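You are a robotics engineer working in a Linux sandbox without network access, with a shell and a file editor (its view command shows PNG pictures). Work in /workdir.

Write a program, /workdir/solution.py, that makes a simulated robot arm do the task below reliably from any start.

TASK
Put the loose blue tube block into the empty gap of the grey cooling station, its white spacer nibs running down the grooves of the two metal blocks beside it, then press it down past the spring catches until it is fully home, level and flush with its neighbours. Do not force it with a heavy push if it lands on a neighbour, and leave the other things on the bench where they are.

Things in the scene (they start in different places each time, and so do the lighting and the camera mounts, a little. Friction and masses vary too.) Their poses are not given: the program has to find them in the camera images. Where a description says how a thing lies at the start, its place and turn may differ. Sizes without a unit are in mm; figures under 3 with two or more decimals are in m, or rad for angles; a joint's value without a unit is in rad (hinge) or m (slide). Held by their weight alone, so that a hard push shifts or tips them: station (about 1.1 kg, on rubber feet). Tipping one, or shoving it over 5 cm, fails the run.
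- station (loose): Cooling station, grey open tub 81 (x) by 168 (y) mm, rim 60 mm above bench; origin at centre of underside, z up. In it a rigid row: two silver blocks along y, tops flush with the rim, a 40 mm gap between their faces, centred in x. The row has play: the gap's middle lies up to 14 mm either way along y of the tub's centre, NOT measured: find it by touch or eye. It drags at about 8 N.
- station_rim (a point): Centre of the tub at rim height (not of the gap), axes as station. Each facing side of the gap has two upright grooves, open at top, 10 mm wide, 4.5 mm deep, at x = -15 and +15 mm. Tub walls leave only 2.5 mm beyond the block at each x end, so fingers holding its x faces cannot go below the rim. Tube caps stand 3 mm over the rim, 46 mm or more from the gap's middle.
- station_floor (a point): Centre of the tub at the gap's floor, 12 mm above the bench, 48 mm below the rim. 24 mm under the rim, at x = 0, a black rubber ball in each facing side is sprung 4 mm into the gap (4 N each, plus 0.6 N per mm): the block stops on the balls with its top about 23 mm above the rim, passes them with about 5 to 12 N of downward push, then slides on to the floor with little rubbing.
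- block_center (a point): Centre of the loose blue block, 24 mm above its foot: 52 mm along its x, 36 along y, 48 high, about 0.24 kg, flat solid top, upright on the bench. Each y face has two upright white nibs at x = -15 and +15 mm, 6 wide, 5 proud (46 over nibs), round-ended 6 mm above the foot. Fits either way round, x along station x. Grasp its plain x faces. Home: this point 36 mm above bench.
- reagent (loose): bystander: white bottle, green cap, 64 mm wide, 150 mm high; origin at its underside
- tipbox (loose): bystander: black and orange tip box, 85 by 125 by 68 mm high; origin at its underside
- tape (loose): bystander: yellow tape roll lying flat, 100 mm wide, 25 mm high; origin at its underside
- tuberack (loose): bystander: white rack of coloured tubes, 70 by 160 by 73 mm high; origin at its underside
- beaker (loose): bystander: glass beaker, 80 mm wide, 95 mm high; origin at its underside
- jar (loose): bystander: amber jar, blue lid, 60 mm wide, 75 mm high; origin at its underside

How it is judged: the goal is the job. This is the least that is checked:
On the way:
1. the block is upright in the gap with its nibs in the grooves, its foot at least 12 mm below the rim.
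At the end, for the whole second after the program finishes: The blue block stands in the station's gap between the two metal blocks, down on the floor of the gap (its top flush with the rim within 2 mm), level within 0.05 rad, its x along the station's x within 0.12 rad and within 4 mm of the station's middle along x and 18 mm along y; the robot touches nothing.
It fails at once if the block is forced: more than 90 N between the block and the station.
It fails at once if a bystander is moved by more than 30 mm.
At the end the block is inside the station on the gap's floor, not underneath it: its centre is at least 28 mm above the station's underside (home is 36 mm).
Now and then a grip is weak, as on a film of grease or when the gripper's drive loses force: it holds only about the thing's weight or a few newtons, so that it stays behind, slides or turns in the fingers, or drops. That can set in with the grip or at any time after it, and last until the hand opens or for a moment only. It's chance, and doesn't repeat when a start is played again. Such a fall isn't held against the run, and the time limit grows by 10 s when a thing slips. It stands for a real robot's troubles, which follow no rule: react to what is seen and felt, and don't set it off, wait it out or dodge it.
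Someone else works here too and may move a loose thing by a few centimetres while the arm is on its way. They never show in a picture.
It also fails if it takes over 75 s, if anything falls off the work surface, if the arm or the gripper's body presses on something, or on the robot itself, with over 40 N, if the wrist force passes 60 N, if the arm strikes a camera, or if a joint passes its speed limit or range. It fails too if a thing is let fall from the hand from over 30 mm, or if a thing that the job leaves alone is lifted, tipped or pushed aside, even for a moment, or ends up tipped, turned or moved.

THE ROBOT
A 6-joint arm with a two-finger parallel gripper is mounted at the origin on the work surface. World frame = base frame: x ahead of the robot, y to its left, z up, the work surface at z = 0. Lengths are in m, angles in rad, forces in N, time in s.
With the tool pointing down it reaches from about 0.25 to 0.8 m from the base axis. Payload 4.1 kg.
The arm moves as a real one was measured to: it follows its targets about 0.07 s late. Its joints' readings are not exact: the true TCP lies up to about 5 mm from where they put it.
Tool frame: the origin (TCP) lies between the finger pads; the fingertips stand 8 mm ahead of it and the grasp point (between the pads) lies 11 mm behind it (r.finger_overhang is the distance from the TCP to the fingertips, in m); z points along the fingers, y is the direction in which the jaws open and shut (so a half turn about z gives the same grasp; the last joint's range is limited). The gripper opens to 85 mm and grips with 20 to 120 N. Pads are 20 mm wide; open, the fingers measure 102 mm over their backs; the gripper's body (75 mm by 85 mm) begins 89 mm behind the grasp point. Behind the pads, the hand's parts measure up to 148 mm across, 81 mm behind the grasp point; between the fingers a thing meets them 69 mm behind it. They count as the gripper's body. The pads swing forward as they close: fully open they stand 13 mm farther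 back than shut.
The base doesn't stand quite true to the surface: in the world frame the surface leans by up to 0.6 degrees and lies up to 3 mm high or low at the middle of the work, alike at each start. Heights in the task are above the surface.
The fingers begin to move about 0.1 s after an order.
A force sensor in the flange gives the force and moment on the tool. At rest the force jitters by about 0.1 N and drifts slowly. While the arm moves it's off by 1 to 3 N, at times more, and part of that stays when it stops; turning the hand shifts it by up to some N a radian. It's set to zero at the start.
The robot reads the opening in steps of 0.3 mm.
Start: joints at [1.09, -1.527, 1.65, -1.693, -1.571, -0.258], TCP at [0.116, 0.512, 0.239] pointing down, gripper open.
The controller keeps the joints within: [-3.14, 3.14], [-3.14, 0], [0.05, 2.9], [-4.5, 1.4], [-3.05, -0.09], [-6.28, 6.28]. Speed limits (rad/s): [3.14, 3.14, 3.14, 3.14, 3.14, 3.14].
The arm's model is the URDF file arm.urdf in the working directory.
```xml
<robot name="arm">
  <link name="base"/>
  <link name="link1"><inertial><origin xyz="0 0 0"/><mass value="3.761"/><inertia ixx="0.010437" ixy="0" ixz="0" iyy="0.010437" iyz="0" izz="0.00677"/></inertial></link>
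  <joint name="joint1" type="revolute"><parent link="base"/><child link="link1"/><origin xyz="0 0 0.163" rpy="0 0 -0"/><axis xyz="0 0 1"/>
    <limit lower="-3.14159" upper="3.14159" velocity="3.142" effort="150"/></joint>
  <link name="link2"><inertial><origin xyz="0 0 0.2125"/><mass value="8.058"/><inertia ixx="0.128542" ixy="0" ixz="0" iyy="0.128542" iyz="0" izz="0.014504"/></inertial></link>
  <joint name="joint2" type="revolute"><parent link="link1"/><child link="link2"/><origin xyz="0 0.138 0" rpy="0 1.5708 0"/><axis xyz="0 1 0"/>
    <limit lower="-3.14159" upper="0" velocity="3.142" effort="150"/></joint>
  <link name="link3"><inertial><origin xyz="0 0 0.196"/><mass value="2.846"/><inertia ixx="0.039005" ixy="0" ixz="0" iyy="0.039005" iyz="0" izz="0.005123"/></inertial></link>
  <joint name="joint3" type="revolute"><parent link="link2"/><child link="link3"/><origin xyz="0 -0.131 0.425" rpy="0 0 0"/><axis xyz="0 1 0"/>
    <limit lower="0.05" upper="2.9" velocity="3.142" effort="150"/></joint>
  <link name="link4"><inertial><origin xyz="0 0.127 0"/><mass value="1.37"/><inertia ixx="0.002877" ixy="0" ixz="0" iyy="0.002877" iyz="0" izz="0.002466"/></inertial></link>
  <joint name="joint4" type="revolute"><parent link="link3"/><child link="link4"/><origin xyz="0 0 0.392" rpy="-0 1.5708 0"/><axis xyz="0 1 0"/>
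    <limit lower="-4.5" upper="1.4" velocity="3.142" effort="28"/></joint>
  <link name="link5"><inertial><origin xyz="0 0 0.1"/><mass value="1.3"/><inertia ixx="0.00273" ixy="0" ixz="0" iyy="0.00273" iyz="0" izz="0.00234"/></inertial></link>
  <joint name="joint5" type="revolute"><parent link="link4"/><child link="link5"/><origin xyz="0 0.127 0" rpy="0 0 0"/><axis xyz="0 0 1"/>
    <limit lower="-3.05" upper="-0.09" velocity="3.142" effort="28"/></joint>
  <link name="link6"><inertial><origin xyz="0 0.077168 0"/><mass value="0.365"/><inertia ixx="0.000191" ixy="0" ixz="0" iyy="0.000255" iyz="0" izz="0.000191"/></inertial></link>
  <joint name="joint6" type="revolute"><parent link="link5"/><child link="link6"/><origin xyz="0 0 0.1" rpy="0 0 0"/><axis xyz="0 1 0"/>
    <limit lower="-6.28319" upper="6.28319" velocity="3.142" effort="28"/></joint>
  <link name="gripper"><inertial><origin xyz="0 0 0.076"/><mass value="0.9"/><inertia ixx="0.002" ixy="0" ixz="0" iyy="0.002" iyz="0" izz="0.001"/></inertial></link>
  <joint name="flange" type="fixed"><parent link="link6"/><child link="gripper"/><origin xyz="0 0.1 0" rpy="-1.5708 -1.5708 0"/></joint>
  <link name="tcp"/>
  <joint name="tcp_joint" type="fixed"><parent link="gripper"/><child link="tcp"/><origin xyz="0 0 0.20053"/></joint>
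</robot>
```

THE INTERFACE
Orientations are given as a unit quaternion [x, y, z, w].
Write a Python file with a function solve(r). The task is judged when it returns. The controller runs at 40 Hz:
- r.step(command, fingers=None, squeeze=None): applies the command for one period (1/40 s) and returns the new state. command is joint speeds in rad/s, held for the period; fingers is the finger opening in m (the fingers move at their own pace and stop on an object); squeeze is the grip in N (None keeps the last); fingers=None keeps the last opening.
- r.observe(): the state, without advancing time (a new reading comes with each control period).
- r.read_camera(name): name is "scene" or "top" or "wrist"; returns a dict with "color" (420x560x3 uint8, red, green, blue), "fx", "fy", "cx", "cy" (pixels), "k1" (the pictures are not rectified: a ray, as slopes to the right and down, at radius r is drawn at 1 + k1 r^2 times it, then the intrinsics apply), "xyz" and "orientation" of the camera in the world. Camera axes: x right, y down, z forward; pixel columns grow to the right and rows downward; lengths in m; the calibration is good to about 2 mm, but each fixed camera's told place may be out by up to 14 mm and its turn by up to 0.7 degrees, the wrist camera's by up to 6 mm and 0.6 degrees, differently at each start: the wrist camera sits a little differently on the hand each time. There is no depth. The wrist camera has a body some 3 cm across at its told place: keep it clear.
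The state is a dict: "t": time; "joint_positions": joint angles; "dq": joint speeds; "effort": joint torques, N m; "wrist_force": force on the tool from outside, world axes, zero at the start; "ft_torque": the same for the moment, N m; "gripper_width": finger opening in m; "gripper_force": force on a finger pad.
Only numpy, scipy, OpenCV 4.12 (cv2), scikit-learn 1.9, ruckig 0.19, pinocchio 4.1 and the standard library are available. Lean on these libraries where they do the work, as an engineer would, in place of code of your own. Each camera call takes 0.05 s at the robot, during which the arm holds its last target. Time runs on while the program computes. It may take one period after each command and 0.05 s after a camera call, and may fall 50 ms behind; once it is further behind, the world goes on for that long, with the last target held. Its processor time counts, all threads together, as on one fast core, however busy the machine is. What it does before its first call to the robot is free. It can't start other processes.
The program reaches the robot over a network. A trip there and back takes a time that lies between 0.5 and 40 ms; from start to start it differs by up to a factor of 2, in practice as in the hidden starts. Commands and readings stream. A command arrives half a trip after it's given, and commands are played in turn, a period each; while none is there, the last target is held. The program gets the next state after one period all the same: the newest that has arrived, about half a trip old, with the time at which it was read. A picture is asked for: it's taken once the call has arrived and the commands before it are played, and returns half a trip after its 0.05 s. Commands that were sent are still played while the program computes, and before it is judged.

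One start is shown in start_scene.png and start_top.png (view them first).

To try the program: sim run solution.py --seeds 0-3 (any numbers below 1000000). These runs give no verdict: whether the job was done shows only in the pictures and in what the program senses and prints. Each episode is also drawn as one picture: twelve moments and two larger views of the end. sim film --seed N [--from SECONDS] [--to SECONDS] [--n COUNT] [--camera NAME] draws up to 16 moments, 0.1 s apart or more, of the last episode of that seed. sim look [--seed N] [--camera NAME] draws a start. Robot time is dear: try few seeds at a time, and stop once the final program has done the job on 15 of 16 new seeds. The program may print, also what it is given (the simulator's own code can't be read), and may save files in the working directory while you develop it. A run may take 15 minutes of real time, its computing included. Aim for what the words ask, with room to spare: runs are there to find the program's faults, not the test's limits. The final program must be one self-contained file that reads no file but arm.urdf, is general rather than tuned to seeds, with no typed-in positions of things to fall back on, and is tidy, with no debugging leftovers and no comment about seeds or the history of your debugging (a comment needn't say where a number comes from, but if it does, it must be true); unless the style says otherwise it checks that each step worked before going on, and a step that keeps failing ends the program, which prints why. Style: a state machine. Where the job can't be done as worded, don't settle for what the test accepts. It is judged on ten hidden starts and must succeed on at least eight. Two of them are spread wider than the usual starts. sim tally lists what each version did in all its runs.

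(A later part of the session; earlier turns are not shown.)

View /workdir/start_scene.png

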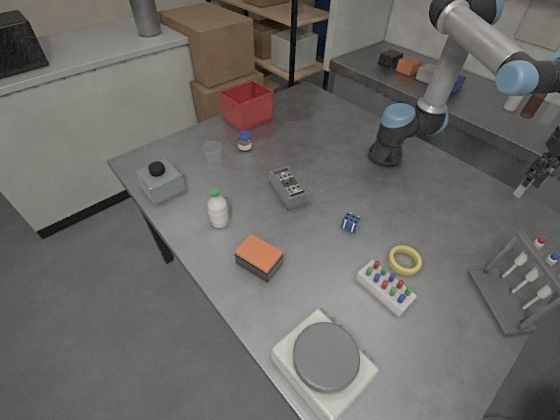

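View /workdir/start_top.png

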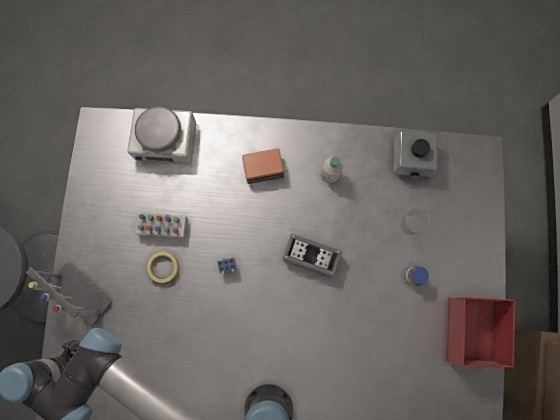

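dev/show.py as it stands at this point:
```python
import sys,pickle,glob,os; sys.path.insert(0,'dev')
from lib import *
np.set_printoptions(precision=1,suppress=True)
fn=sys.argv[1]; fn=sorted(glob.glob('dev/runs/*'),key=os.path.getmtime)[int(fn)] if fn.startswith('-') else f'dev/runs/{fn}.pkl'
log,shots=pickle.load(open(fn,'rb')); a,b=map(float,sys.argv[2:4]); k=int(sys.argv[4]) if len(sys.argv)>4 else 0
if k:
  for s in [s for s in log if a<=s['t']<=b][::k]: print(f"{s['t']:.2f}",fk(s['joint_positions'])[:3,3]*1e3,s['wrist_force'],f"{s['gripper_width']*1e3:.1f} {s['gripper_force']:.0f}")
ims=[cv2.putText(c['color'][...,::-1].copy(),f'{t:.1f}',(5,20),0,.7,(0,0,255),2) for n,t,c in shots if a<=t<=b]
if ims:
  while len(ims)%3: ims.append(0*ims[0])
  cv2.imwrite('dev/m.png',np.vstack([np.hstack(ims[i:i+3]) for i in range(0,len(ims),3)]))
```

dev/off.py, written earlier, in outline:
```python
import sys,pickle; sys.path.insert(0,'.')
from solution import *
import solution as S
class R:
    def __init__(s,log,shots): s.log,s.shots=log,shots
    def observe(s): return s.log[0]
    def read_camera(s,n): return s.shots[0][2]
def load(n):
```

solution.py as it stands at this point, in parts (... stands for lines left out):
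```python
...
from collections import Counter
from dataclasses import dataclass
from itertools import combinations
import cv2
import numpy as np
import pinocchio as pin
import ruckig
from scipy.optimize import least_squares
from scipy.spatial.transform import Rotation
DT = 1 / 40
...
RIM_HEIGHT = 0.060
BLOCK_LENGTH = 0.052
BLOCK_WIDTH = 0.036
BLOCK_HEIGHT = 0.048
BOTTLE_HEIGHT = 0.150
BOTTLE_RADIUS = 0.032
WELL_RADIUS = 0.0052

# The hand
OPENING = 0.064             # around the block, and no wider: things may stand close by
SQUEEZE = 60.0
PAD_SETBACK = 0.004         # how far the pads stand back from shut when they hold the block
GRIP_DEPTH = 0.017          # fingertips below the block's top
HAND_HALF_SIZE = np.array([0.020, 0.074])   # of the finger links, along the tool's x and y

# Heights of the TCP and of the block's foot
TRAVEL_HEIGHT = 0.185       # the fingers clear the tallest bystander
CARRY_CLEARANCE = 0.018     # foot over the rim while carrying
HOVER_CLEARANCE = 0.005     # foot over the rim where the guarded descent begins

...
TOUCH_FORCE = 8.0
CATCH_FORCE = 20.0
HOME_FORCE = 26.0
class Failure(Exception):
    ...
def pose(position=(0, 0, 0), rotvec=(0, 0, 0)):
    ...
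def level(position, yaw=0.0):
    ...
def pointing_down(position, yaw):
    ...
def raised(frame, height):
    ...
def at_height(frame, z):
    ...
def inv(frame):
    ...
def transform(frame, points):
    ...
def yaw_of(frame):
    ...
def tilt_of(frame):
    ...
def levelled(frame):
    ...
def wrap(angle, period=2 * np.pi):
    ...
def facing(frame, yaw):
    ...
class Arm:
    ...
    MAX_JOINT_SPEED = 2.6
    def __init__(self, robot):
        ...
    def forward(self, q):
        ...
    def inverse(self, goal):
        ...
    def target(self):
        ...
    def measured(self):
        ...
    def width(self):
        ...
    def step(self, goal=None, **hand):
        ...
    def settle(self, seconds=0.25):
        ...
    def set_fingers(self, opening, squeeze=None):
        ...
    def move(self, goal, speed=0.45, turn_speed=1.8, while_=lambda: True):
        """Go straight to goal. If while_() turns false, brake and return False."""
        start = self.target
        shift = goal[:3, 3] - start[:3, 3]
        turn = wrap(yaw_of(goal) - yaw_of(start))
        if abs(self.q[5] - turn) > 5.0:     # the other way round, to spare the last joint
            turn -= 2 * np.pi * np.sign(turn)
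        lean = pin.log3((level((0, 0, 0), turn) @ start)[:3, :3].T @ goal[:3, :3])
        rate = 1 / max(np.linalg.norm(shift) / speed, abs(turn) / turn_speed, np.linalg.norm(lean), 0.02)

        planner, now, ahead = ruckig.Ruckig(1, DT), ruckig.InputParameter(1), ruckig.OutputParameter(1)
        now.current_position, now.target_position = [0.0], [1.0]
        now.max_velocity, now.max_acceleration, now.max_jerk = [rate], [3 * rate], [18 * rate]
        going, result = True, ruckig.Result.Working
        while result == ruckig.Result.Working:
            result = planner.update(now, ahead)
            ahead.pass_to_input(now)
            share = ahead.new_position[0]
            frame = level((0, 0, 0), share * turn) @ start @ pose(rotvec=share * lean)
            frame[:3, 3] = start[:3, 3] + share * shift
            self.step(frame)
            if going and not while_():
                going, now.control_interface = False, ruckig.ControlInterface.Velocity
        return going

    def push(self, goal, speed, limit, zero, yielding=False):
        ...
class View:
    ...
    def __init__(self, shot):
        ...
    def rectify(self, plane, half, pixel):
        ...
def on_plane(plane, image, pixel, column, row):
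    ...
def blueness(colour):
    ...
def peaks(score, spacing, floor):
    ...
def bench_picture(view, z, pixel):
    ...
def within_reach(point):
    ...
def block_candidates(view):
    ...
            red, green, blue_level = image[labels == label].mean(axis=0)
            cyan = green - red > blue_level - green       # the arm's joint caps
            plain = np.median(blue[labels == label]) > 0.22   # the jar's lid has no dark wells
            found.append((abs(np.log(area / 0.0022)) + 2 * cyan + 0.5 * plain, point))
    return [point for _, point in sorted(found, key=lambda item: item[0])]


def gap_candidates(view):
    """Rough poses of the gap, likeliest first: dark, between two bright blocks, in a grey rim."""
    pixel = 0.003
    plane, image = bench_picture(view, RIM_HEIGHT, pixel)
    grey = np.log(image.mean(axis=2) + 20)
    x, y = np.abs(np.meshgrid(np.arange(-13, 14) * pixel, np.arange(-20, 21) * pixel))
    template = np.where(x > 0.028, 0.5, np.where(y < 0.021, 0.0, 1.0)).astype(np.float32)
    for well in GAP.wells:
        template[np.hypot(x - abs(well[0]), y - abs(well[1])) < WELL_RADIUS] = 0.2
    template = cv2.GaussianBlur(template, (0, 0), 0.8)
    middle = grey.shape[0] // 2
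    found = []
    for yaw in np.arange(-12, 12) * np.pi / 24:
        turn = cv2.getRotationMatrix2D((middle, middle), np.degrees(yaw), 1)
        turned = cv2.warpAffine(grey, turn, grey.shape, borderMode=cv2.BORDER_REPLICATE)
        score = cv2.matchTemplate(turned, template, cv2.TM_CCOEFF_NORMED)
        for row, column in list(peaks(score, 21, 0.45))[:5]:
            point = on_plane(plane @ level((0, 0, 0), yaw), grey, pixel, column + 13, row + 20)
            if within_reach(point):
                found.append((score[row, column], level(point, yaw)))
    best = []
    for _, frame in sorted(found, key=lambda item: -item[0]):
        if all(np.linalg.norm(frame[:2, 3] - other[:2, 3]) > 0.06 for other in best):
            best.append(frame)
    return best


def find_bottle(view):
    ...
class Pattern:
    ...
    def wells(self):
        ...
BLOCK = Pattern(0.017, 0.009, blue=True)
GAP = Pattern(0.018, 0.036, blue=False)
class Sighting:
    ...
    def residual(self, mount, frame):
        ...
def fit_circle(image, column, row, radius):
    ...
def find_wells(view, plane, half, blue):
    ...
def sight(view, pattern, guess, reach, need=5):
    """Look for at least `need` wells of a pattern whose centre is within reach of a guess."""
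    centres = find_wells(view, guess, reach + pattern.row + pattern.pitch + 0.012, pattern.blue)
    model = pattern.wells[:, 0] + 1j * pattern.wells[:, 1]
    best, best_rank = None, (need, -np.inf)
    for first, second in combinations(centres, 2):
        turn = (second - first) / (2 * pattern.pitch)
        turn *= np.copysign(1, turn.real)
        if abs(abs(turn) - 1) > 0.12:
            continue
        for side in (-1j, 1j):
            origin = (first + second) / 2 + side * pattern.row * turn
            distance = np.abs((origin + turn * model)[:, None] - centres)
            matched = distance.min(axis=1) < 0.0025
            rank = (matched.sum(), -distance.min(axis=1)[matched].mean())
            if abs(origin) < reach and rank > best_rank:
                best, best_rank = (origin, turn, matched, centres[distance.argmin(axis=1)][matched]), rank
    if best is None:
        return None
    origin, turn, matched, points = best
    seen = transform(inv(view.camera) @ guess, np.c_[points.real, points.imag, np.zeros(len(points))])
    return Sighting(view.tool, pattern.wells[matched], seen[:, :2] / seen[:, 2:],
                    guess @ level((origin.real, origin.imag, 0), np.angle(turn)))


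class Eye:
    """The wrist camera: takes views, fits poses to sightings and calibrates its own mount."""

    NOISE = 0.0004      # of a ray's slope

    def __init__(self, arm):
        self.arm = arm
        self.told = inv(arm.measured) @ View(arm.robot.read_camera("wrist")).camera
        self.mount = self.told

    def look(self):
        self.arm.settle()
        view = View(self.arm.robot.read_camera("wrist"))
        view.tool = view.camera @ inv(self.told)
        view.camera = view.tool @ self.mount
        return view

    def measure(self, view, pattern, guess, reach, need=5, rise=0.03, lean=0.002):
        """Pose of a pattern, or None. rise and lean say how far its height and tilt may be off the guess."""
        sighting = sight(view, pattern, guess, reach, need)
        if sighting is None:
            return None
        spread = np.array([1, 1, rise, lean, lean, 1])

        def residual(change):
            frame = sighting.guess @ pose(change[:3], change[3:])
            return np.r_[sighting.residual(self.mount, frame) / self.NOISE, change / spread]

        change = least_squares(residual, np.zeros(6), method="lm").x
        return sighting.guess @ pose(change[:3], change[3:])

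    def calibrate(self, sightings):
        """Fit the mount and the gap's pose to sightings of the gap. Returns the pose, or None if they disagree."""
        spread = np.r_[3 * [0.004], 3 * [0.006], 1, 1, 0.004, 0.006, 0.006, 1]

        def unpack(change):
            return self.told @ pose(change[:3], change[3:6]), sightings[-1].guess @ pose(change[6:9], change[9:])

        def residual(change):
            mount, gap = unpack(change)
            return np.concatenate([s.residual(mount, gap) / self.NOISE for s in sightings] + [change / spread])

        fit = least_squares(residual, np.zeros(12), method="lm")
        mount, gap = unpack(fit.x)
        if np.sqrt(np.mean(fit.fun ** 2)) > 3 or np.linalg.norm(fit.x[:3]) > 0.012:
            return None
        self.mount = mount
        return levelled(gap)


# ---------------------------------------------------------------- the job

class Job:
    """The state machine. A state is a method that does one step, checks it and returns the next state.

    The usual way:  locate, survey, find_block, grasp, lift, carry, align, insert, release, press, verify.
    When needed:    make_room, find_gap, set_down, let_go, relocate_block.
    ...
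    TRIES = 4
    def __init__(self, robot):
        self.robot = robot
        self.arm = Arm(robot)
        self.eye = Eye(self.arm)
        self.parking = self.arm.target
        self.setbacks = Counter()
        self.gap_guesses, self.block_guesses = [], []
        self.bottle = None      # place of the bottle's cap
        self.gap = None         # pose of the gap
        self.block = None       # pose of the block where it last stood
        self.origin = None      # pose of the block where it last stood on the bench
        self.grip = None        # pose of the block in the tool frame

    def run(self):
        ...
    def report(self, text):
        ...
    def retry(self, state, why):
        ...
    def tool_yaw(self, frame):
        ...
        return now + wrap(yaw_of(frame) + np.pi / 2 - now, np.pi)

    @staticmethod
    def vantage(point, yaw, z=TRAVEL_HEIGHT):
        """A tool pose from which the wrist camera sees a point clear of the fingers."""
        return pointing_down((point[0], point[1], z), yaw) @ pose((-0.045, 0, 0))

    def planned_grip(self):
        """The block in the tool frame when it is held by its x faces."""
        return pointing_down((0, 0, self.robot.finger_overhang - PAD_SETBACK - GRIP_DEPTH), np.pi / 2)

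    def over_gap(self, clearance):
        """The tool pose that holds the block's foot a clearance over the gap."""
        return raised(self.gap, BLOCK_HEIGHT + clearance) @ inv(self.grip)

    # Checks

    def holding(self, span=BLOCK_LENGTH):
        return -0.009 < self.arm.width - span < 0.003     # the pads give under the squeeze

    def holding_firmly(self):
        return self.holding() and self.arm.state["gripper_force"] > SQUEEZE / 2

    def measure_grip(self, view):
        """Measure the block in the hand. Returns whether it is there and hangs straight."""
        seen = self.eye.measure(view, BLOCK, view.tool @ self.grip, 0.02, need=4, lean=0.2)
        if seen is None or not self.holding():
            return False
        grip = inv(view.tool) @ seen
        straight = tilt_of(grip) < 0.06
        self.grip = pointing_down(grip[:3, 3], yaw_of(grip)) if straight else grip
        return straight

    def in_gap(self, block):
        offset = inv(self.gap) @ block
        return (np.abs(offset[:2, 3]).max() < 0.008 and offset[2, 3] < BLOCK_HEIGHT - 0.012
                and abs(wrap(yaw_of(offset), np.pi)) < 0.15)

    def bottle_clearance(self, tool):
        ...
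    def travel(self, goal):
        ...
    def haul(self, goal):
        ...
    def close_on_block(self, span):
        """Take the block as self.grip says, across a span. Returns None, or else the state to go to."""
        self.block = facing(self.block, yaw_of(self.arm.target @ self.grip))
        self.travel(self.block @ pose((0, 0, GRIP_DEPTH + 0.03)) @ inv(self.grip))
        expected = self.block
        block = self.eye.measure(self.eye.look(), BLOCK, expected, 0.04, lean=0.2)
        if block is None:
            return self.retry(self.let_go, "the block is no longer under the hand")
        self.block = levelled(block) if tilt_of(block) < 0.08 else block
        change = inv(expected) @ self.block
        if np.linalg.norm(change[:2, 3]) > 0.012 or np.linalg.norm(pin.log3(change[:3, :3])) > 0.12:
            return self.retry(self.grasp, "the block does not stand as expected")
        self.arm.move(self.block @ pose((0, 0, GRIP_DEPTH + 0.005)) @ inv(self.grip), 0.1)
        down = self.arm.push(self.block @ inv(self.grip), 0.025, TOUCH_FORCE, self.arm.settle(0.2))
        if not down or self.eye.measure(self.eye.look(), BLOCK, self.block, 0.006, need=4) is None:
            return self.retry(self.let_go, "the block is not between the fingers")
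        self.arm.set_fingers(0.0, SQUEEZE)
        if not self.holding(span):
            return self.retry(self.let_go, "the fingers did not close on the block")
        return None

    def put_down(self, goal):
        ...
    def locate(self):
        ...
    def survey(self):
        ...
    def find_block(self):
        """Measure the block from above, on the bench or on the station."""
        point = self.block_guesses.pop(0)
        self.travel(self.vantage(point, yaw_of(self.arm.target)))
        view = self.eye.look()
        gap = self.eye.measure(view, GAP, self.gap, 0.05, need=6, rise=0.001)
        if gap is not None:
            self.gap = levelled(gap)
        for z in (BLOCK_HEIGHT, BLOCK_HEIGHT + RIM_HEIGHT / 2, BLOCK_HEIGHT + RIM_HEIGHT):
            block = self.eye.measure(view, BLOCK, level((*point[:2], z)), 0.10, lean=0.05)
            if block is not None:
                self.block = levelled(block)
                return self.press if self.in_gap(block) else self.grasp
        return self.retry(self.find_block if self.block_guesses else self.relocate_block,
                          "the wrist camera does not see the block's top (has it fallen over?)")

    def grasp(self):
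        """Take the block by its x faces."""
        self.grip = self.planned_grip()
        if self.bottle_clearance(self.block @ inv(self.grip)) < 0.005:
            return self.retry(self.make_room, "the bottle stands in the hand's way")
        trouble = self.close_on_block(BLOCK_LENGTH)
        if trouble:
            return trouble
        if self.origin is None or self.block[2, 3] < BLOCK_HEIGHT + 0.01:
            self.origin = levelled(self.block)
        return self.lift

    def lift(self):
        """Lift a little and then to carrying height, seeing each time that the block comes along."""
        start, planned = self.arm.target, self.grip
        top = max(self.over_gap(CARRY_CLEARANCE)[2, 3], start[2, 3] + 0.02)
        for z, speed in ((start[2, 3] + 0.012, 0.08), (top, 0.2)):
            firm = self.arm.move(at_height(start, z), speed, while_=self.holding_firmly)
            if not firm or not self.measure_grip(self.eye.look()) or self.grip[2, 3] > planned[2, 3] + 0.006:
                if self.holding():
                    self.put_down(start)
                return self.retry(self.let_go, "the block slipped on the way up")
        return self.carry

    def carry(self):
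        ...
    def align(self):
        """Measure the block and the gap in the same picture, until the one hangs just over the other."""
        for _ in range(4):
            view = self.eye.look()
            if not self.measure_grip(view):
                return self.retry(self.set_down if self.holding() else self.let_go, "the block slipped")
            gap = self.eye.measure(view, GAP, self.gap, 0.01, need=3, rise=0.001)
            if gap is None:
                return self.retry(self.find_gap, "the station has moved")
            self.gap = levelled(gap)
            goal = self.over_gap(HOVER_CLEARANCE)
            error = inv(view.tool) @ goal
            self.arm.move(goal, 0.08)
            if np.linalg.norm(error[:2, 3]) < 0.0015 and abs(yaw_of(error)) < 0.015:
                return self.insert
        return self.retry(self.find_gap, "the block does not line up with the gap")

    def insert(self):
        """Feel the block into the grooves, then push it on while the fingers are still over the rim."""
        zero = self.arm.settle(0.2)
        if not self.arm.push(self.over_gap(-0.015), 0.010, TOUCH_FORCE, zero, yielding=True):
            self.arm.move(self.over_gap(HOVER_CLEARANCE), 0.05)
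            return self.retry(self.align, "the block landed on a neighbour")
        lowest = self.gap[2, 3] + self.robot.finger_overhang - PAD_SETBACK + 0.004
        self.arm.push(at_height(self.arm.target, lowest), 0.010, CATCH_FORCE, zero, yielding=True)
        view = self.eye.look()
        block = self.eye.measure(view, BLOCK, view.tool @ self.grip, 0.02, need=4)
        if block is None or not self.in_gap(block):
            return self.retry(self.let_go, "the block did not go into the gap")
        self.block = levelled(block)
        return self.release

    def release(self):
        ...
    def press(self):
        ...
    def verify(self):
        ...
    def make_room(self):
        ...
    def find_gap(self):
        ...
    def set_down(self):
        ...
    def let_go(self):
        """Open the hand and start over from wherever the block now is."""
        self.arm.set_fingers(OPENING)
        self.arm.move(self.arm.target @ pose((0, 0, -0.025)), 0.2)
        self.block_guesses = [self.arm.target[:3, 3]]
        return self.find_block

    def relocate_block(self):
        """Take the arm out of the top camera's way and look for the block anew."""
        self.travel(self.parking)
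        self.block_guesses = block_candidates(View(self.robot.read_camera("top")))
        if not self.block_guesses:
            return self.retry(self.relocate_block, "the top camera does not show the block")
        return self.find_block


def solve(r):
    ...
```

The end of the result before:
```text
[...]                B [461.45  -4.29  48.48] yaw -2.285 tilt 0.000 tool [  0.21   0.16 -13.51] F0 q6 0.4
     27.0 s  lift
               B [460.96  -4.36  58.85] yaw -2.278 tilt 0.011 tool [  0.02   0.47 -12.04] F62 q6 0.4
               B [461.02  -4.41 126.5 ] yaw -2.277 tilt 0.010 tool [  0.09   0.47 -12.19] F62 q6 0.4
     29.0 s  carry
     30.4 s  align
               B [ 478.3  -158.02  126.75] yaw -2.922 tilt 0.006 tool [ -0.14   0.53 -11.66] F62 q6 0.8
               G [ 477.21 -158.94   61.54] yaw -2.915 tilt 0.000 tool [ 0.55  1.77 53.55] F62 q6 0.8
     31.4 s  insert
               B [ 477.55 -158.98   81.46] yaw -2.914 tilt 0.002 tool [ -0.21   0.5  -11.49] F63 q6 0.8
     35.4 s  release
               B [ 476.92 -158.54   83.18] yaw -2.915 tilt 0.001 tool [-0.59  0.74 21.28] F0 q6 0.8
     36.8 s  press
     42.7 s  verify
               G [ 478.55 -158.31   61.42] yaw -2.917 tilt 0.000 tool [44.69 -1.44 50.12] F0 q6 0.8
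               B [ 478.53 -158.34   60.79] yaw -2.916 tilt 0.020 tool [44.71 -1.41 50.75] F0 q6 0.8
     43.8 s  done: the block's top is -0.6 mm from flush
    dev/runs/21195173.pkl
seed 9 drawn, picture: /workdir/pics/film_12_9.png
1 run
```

```bash
cd /workdir; (cat solution.py dev/rec.py dev/t2.py; echo DROP=.05) > dev/inject.py; sim run dev/inject.py --seeds 13
(cat solution.py dev/rec.py dev/t2.py; echo DROP=.14) > dev/inject.py; sim run dev/inject.py --seeds 14
```

```text
seed 13: ran (41.97 s, 0.05 s of it while the program computed)
  peaks (forces smoothed over 0.04 s; joint_speed as a share of its limit): {'wrist_N': 19.39, 'joint_speed': 0.61}; upsets: ['block was moved 32 mm at 1.5 s']
  printed:
      0.0 s  locate
      0.2 s  survey
      8.1 s  find_block
               B [499.86  61.27  43.18] yaw -1.004 tilt 0.033 tool [ 82.    21.14 141.81] F0 q6 1.7
     10.5 s  grasp
               bottle [ 0.74 -0.16  0.15] 216 at gap 122
               B [498.81  60.95  47.11] yaw 2.142 tilt 0.017 tool [ 1.06  0.3  30.07] F0 q6 2.4
               B [498.19  60.54  48.26] yaw 2.141 tilt 0.000 tool [  0.74  -0.01 -14.17] F0 q6 2.4
     15.1 s  lift
     16.5 s  the block slipped on the way up
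     16.5 s  let_go
     17.5 s  find_block
               G [ 516.82 -119.34   59.95] yaw -0.151 tilt 0.001 tool [ 127.3  -161.41  125.04] F0 q6 2.5
               B [499.59  61.4   44.03] yaw -0.995 tilt 0.087 tool [ 44.11  -0.05 140.97] F0 q6 2.5
     19.4 s  grasp
               bottle [ 0.74 -0.16  0.15] 217 at gap 119
               B [498.75  60.83  47.02] yaw 2.148 tilt 0.023 tool [ 1.02 -0.01 31.  ] F0 q6 2.4
               B [498.17  60.43  48.18] yaw 2.146 tilt 0.001 tool [  0.71  -0.02 -14.17] F0 q6 2.4
     23.7 s  lift
               B [498.24  60.26  58.85] yaw 2.148 tilt 0.007 tool [  0.62  -0.31 -13.  ] F62 q6 2.4
               B [498.4   60.33 125.42] yaw 2.148 tilt 0.010 tool [  0.46  -0.33 -12.66] F62 q6 2.4
     25.7 s  carry
     27.2 s  the block fell
     27.2 s  let_go
     28.2 s  find_block
     29.9 s  the wrist camera does not see the block's top (has it fallen over?)
     29.9 s  relocate_block
     32.5 s  find_block
     35.4 s  the wrist camera does not see the block's top (has it fallen over?)
     35.4 s  find_block
     37.3 s  the wrist camera does not see the block's top (has it fallen over?)
     37.3 s  find_block
     40.6 s  the wrist camera does not see the block's top (has it fallen over?)
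    stopped: the wrist camera does not see the block's top (has it fallen over?), 4 times
    dev/runs/21242251.pkl
seed 13 drawn, picture: /workdir/pics/film_13_13.png
1 run
seed 14: ran (35.53 s)
  peaks (forces smoothed over 0.04 s; joint_speed as a share of its limit): {'wrist_N': 14.52, 'joint_speed': 0.62}
  printed:
      0.0 s  locate
      0.1 s  survey
      8.2 s  find_block
               B [475.17 230.68  41.87] yaw -1.225 tilt 0.020 tool [ 53.38  -8.61 143.14] F0 q6 1.6
     11.1 s  grasp
               bottle [ 0.79 -0.16  0.15] 398 at gap 232
               B [473.77 229.55  45.65] yaw 1.918 tilt 0.018 tool [ 1.68 -0.58 30.21] F0 q6 3.0
               B [473.22 229.26  46.03] yaw 1.915 tilt 0.001 tool [  0.61  -0.08 -13.4 ] F0 q6 3.0
     16.1 s  lift
               B [473.27 229.22  56.27] yaw 1.915 tilt 0.028 tool [  0.4   -0.16 -11.84] F62 q6 3.0
               B [473.04 229.19 126.43] yaw 1.915 tilt 0.020 tool [  0.64  -0.11 -12.4 ] F62 q6 3.0
     18.1 s  carry
     20.7 s  the block fell
     20.7 s  let_go
     21.7 s  find_block
               G [ 461.72 -230.38   61.23] yaw -2.879 tilt 0.000 tool [ 99.84   5.26 123.77] F0 q6 0.9
     23.4 s  the wrist camera does not see the block's top (has it fallen over?)
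     23.4 s  relocate_block
     25.9 s  find_block
     28.6 s  the wrist camera does not see the block's top (has it fallen over?)
     28.6 s  find_block
     30.7 s  the wrist camera does not see the block's top (has it fallen over?)
     30.7 s  find_block
     34.2 s  the wrist camera does not see the block's top (has it fallen over?)
    stopped: the wrist camera does not see the block's top (has it fallen over?), 4 times
    dev/runs/21284801.pkl
seed 14 drawn, picture: /workdir/pics/film_14_14.png
1 run
```

```bash
cd /workdir; python3 dev/show.py 21242251 15 16.6 4; python3 dev/show.py 21242251 29 33; cp dev/m.png dev/a.png; python3 dev/show.py 21284801 23 29; python3 -c "
import cv2,numpy as np
a=cv2.imread('dev/a.png');b=cv2.imread('dev/m.png')
z=lambda i,y,x: cv2.resize(i[y:y+210,x:x+280],None,fx=3,fy=3,interpolation=cv2.INTER_CUBIC)
cv2.imwrite('dev/m2.png',np.vstack([a,b,np.hstack([z(a,60,140),z(b,60,140)])]))"
```

View /workdir/dev/m2.png

```text
15.01 [499.4  60.9  34.9] [ 3.  -1.9 11.8] 48.4 61
15.11 [499.4  60.9  34.9] [ 2.9 -1.8 11.7] 48.4 61
15.21 [499.4  60.9  34.9] [ 4.6 -1.8  7.3] 48.4 61
15.31 [498.8  60.9  35.3] [ 3.9 -2.2 -2.5] 48.4 62
15.41 [498.7  61.   37.9] [-1.1 -0.1 20.9] 49.4 36
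15.51 [498.7  61.   41.5] [ 3.6 -1.5 -2.8] 47.7 68
15.61 [498.7  61.   44.5] [ 3.7 -2.3 -2.5] 47.7 68
15.71 [498.7  61.   45.8] [ 4.1 -1.9 -2.5] 47.7 68
15.81 [498.7  61.   46. ] [ 4.1 -1.9 -2.7] 47.7 68
15.91 [498.6  61.   45.9] [ 4.2 -1.5 -2.6] 47.7 68
16.01 [498.7  61.   45.1] [ 3.8 -1.8 -2.6] 47.7 68
16.11 [498.7  61.   43.1] [ 4.1 -1.8 -2. ] 47.7 68
16.21 [498.6  61.   41.1] [ 4.  -2.1 -2.3] 47.7 68
16.31 [498.6  61.   39.1] [ 3.8 -1.7 -2.8] 47.7 68
16.41 [499.4  60.9  38.3] [-0.8 -1.  22.1] 47.7 70
16.51 [499.3  60.9  38.4] [ 5.  -1.3  3.6] 47.7 68
```

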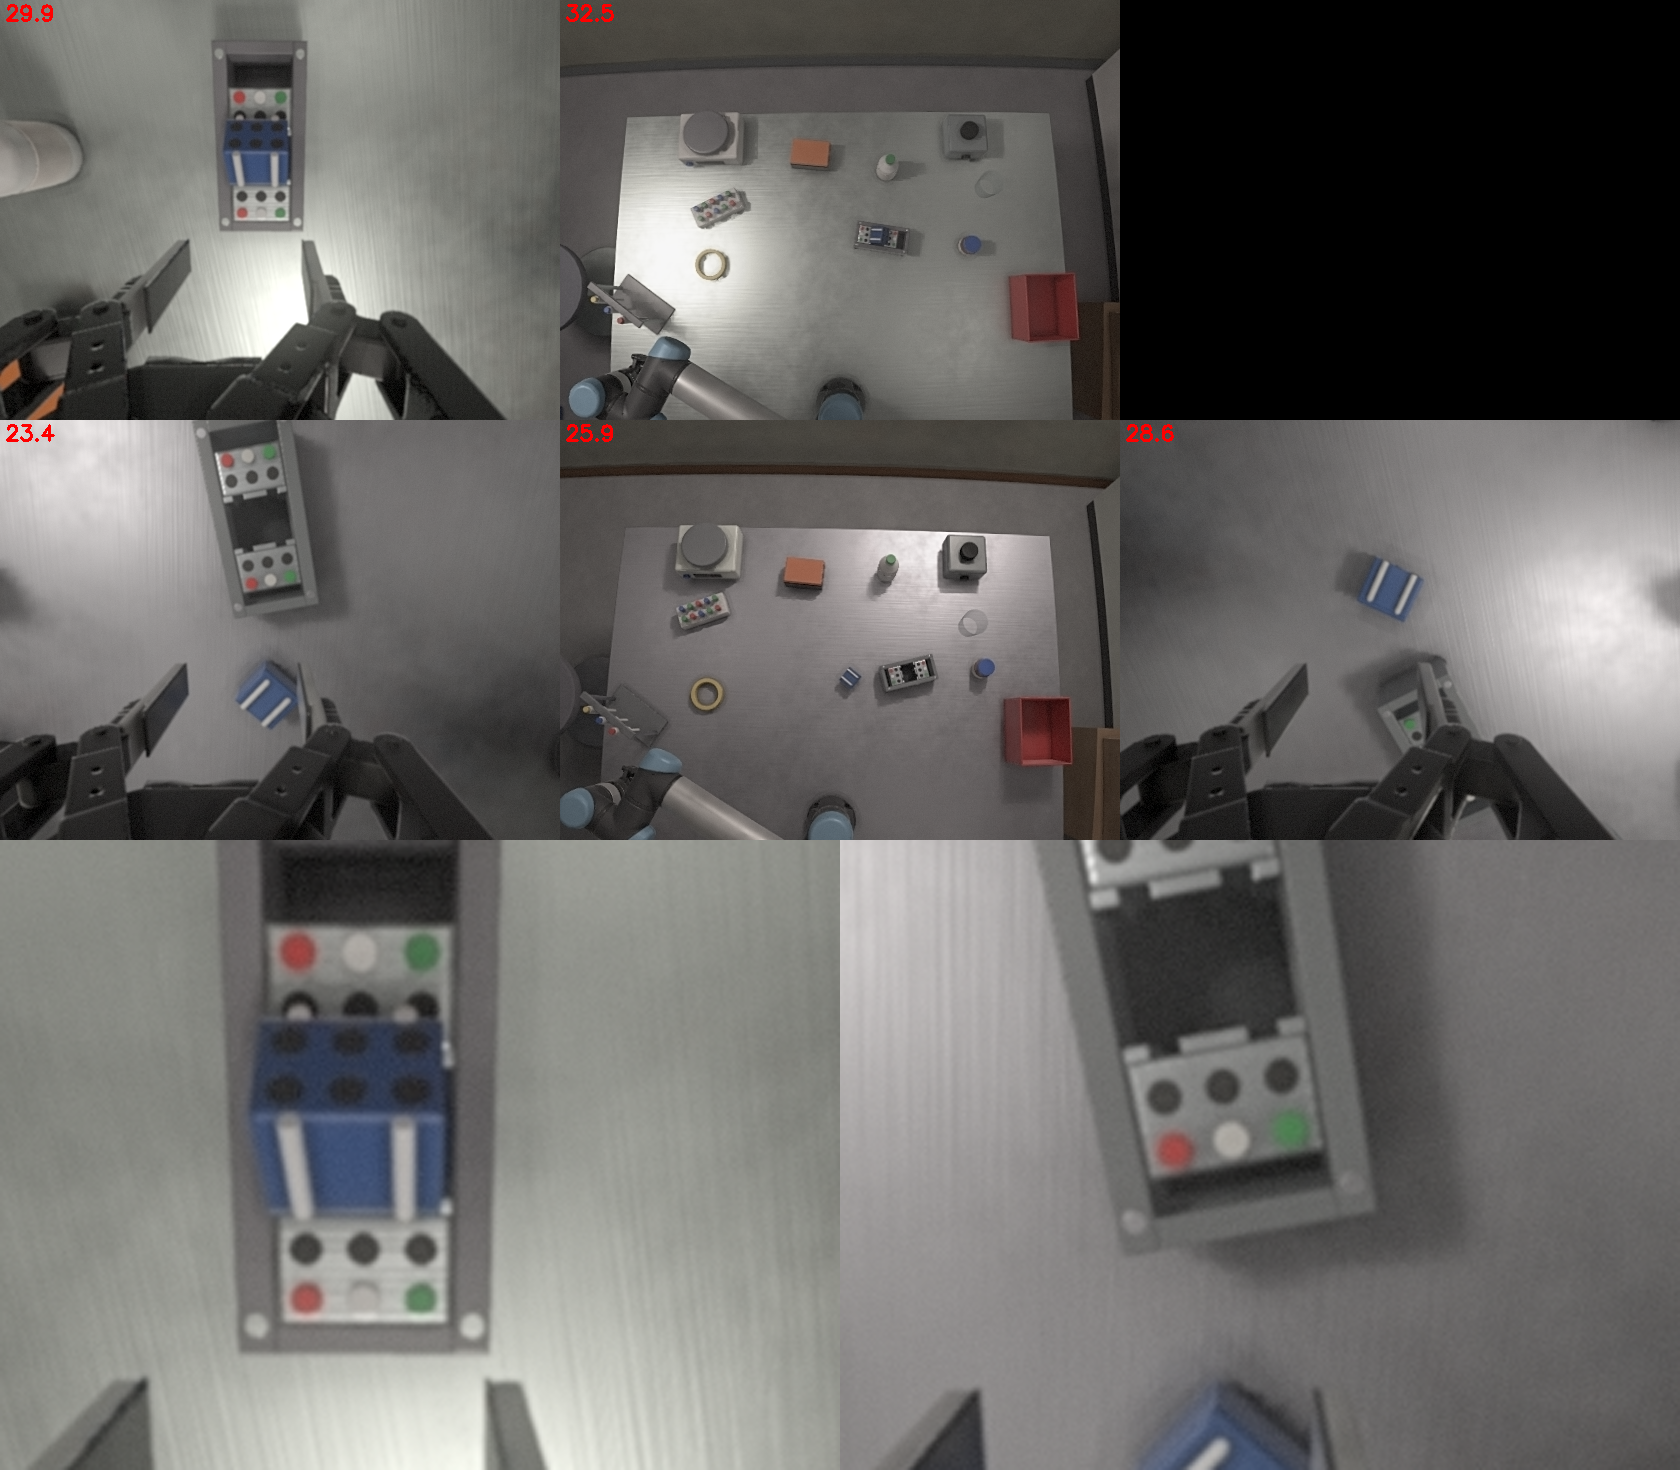

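```bash
cd /workdir; python3 - <<'E'
s=open('solution.py').read()
def rep(a,b):
    global s
    assert s.count(a)==1,a
    s=s.replace(a,b)
rep("HAND_HALF_SIZE =","""PAD_WIDTH = 0.020
SIDE_LEAN = 0.7             # of the hand, to see and take a block that lies on its side
HAND_HALF_SIZE =""")
rep('''def gap_candidates(view):''','''def nib_direction(view, point):
    """Yaw of the white nibs on a block that has toppled near a point, or None if it shows no such stripes."""
    image = cv2.GaussianBlur(view.rectify(level(point), 0.045, 0.001), (0, 0), 1)
    blue = cv2.morphologyEx((blueness(image) > 0.15).astype(np.uint8), cv2.MORPH_OPEN, np.ones((3, 3)))
    if blue.sum() < 500:
        return None
    outline = cv2.fillConvexPoly(np.zeros_like(blue), cv2.convexHull(cv2.findNonZero(blue)), 1)
    inside = cv2.erode(outline, np.ones((9, 9))) > 0
    dy, dx = np.gradient(image[..., 0])
    doubled = (dx + 1j * dy)[inside] ** 2      # opposite edges of a stripe add up
    if abs(doubled.sum()) <= 0.4 * np.abs(doubled).sum():
        return None
    return np.angle(doubled.sum()) / 2 + np.pi / 2


def gap_candidates(view):''')
rep('''                going, now.control_interface = False, ruckig.ControlInterface.Velocity
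''','''                going, now.control_interface = False, ruckig.ControlInterface.Velocity
        while np.abs(self.target - frame).max() > 1e-5:     # the joint speed limit may have held it back
            self.step(frame)
''')
rep("make_room, find_gap, set_down, let_go, relocate_block.","make_room, find_gap, set_down, let_go, find_toppled, relocate_block.")
a=s.index("    def planned_grip"); b=s.index("    def over_gap")
s=s[:a]+'''    def planned_grip(self, pitch=0.0):
        """The block in the tool frame when it is held by its x faces, turned by pitch between the pads."""
        return pose((0, 0, self.tips), (0, pitch, 0)) @ pointing_down((0, 0, -GRIP_DEPTH), np.pi / 2)

'''+s[b:]
rep("        self.parking = self.arm.target\n","        self.parking = self.arm.target\n        self.tips = robot.finger_overhang - PAD_SETBACK     # ahead of the TCP when holding the block\n")
a=s.index("    def measure_grip"); b=s.index("    def in_gap")
s=s[:a]+'''    def measure_grip(self, view):
        """Measure the block in the hand. Returns whether it is there."""
        seen = self.eye.measure(view, BLOCK, view.tool @ self.grip, 0.02, need=4, lean=0.2)
        if seen is None or not self.holding():
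            return False
        grip = inv(view.tool) @ seen
        self.grip = pointing_down(grip[:3, 3], yaw_of(grip)) if tilt_of(grip) < 0.04 else grip
        return True

'''+s[b:]
rep('''        self.block = facing(self.block, yaw_of(self.arm.target @ self.grip))
        self.travel(self.block @ pose((0, 0, GRIP_DEPTH + 0.03)) @ inv(self.grip))
        expected = self.block
''','''        if tilt_of(self.block) < 0.3:
            self.block = facing(self.block, yaw_of(self.arm.target @ self.grip))
        expected = self.block
        self.travel(expected @ inv(self.grip) @ pose((0, 0, -0.05)))
''')
rep('''        self.arm.move(self.block @ pose((0, 0, GRIP_DEPTH + 0.005)) @ inv(self.grip), 0.1)
        down = self.arm.push(self.block @ inv(self.grip), 0.025, TOUCH_FORCE, self.arm.settle(0.2))
''','''        goal = self.block @ inv(self.grip)
        self.arm.move(goal @ pose((0, 0, -0.028)), 0.1)
        down = self.arm.push(goal, 0.025, TOUCH_FORCE, self.arm.settle(0.2))
''')
rep('''        return self.retry(self.find_block if self.block_guesses else self.relocate_block,
                          "the wrist camera does not see the block's top (has it fallen over?)")
''','''        if self.origin is not None:
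            for patch in block_candidates(view):
                if np.linalg.norm(patch[:2] - point[:2]) < 0.15:
                    self.block = level(patch)
                    return self.retry(self.find_toppled, "the block is not upright")
        return self.retry(self.find_block if self.block_guesses else self.relocate_block,
                          "the wrist camera does not see the block")
''')
rep('''        """Take the block by its x faces."""
        self.grip = self.planned_grip()
        if self.bottle_clearance(self.block @ inv(self.grip)) < 0.005:
''','''        """Take the block by its x faces; if it lies on its side, the hand leans part of the way with it."""
        tilt = tilt_of(self.block)
        self.grip = self.planned_grip(np.pi / 2 - SIDE_LEAN if tilt > 0.95 else 0.0)
        if tilt < 0.1 and self.bottle_clearance(self.block @ inv(self.grip)) < 0.005:
''')
rep("self.origin is None or self.block[2, 3] < BLOCK_HEIGHT + 0.01:","self.origin is None or (tilt < 0.1 and self.block[2, 3] < BLOCK_HEIGHT + 0.01):")
rep('''        start, planned = self.arm.target, self.grip
''','''        start, planned = self.arm.target, inv(self.grip)
''')
rep('''            if not firm or not self.measure_grip(self.eye.look()) or self.grip[2, 3] > planned[2, 3] + 0.006:
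''','''            seen = firm and self.measure_grip(self.eye.look())
            if not seen or np.linalg.norm((inv(self.grip) - planned)[:3, 3]) > 0.006:
''')
rep('''            error = inv(view.tool) @ goal
            self.arm.move(goal, 0.08)
            if np.linalg.norm(error[:2, 3]) < 0.0015 and abs(yaw_of(error)) < 0.015:
''','''            error = inv(self.gap) @ view.tool @ self.grip
            self.arm.move(goal, 0.08)
            if np.linalg.norm(error[:2, 3]) < 0.0015 and np.linalg.norm(pin.log3(error[:3, :3])) < 0.025:
''')
rep('''        lowest = self.gap[2, 3] + self.robot.finger_overhang - PAD_SETBACK + 0.004
        self.arm.push(at_height(self.arm.target, lowest), 0.010, CATCH_FORCE, zero, yielding=True)
''','''        corners = transform(self.arm.target, [(side * PAD_WIDTH / 2, 0, self.tips) for side in (-1, 1)])
        room = max(corners[:, 2].min() - self.gap[2, 3] - 0.004, 0)
        self.arm.push(raised(self.arm.target, -room), 0.010, CATCH_FORCE, zero, yielding=True)
''')
rep('''    def relocate_block(self):''','''    def find_toppled(self):
        """Measure a block that has tipped towards a y face: its nibs point to its top, one way or the other."""
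        self.travel(self.vantage(self.block[:3, 3], yaw_of(self.arm.target)))
        view = self.eye.look()
        point = min(block_candidates(view) or [self.block[:3, 3]],
                    key=lambda patch: np.linalg.norm(patch - self.block[:3, 3]))
        direction = nib_direction(view, point)
        if direction is None:
            return self.retry(self.relocate_block, "the block lies in a way that the hand cannot right")
        on_station = np.all(np.abs(transform(inv(self.gap), point)[:2]) < (0.045, 0.09))
        z = BLOCK_HEIGHT / 2 + RIM_HEIGHT * on_station
        centre = point + (view.camera[:3, 3] - point) * (z - point[2]) / (view.camera[2, 3] - point[2])
        now = yaw_of(self.arm.target)
        nearer = now + wrap(direction - now, np.pi)
        for yaw in (nearer, nearer + np.pi):
            self.travel(pointing_down(centre, yaw) @ pose(rotvec=(0, -SIDE_LEAN, 0)) @ pose((0, 0, -0.11)))
            view = self.eye.look()
            for roll in (np.pi / 2, 1.1, 0.65):
                guess = level(centre, yaw - np.pi / 2) @ pose(rotvec=(-roll, 0, 0)) @ pose((0, 0, BLOCK_HEIGHT / 2))
                block = self.eye.measure(view, BLOCK, guess, 0.04, lean=0.2)
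                if block is not None and abs(block[2, 0]) < 0.5:
                    self.block = block
                    return self.grasp
        return self.retry(self.relocate_block, "the block lies in a way that the hand cannot right")

    def relocate_block(self):''')
open('solution.py','w').write(s)
E
cat > dev/off2.py <<'E'
import sys; sys.path.insert(0,'dev')
from off import *
for n,ts in (('21242251',(29.9,35.4,37.3)),('21284801',(23.4,28.6,30.7))):
    j,e,view,log,shots=load(n)
    for nm,t,c in shots:
        if nm=='wrist' and any(abs(t-x)<.15 for x in ts):
            v=view(c); print(t,[(p,nib_direction(v,p)) for p in block_candidates(v)],yaw_of(v.tool))
# sign checks
c=np.array([.5,0,.024]); T=pointing_down(c,0)@pose(rotvec=(0,-SIDE_LEAN,0))@pose((0,0,-.11)); print('tool',T[:3,3],'cam',(T@e.mount)[:3,3])
B=level(c,-np.pi/2)@pose(rotvec=(-np.pi/2,0,0))@pose((0,0,.024)); print(B)
print(B@inv(j.planned_grip(np.pi/2-SIDE_LEAN))); print(T); print(j.planned_grip())
E
python3 dev/off2.py
```

```text
29.9083 [(array([ 0.52, -0.12,  0.05]), np.float32(1.4932768))] -1.7216355472652585
35.4417 [(array([ 0.51, -0.13,  0.05]), np.float32(1.2612092))] 1.3480117728528929
37.2667 [(array([ 0.48, -0.42,  0.05]), np.float32(2.7424755))] 1.348011788209297
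23.4083 [(array([ 0.44, -0.06,  0.05]), np.float32(0.9129459))] -1.4832775400532279
28.5833 [(array([ 0.44, -0.05,  0.05]), np.float32(0.9018541))] 1.3479995175404658
30.7083 [(array([ 0.48, -0.48,  0.05]), None)] 1.3479997512014654
tool [0.57 0.   0.11] cam [ 0.74 -0.02  0.2 ]
[[ 0.    0.    1.    0.52]
 [-1.    0.    0.    0.  ]
 [ 0.   -1.    0.    0.02]
 [ 0.    0.    0.    1.  ]]
[[-0.76  0.   -0.64  0.51]
 [-0.   -1.    0.    0.  ]
 [-0.64  0.    0.76  0.02]
 [ 0.    0.    0.    1.  ]]
[[ 0.76  0.   -0.64  0.57]
 [-0.   -1.   -0.    0.  ]
 [-0.64  0.   -0.76  0.11]
 [ 0.    0.    0.    1.  ]]
[[ 0.    1.    0.    0.  ]
 [ 1.   -0.   -0.    0.  ]
 [ 0.    0.   -1.   -0.01]
 [ 0.    0.    0.    1.  ]]
```

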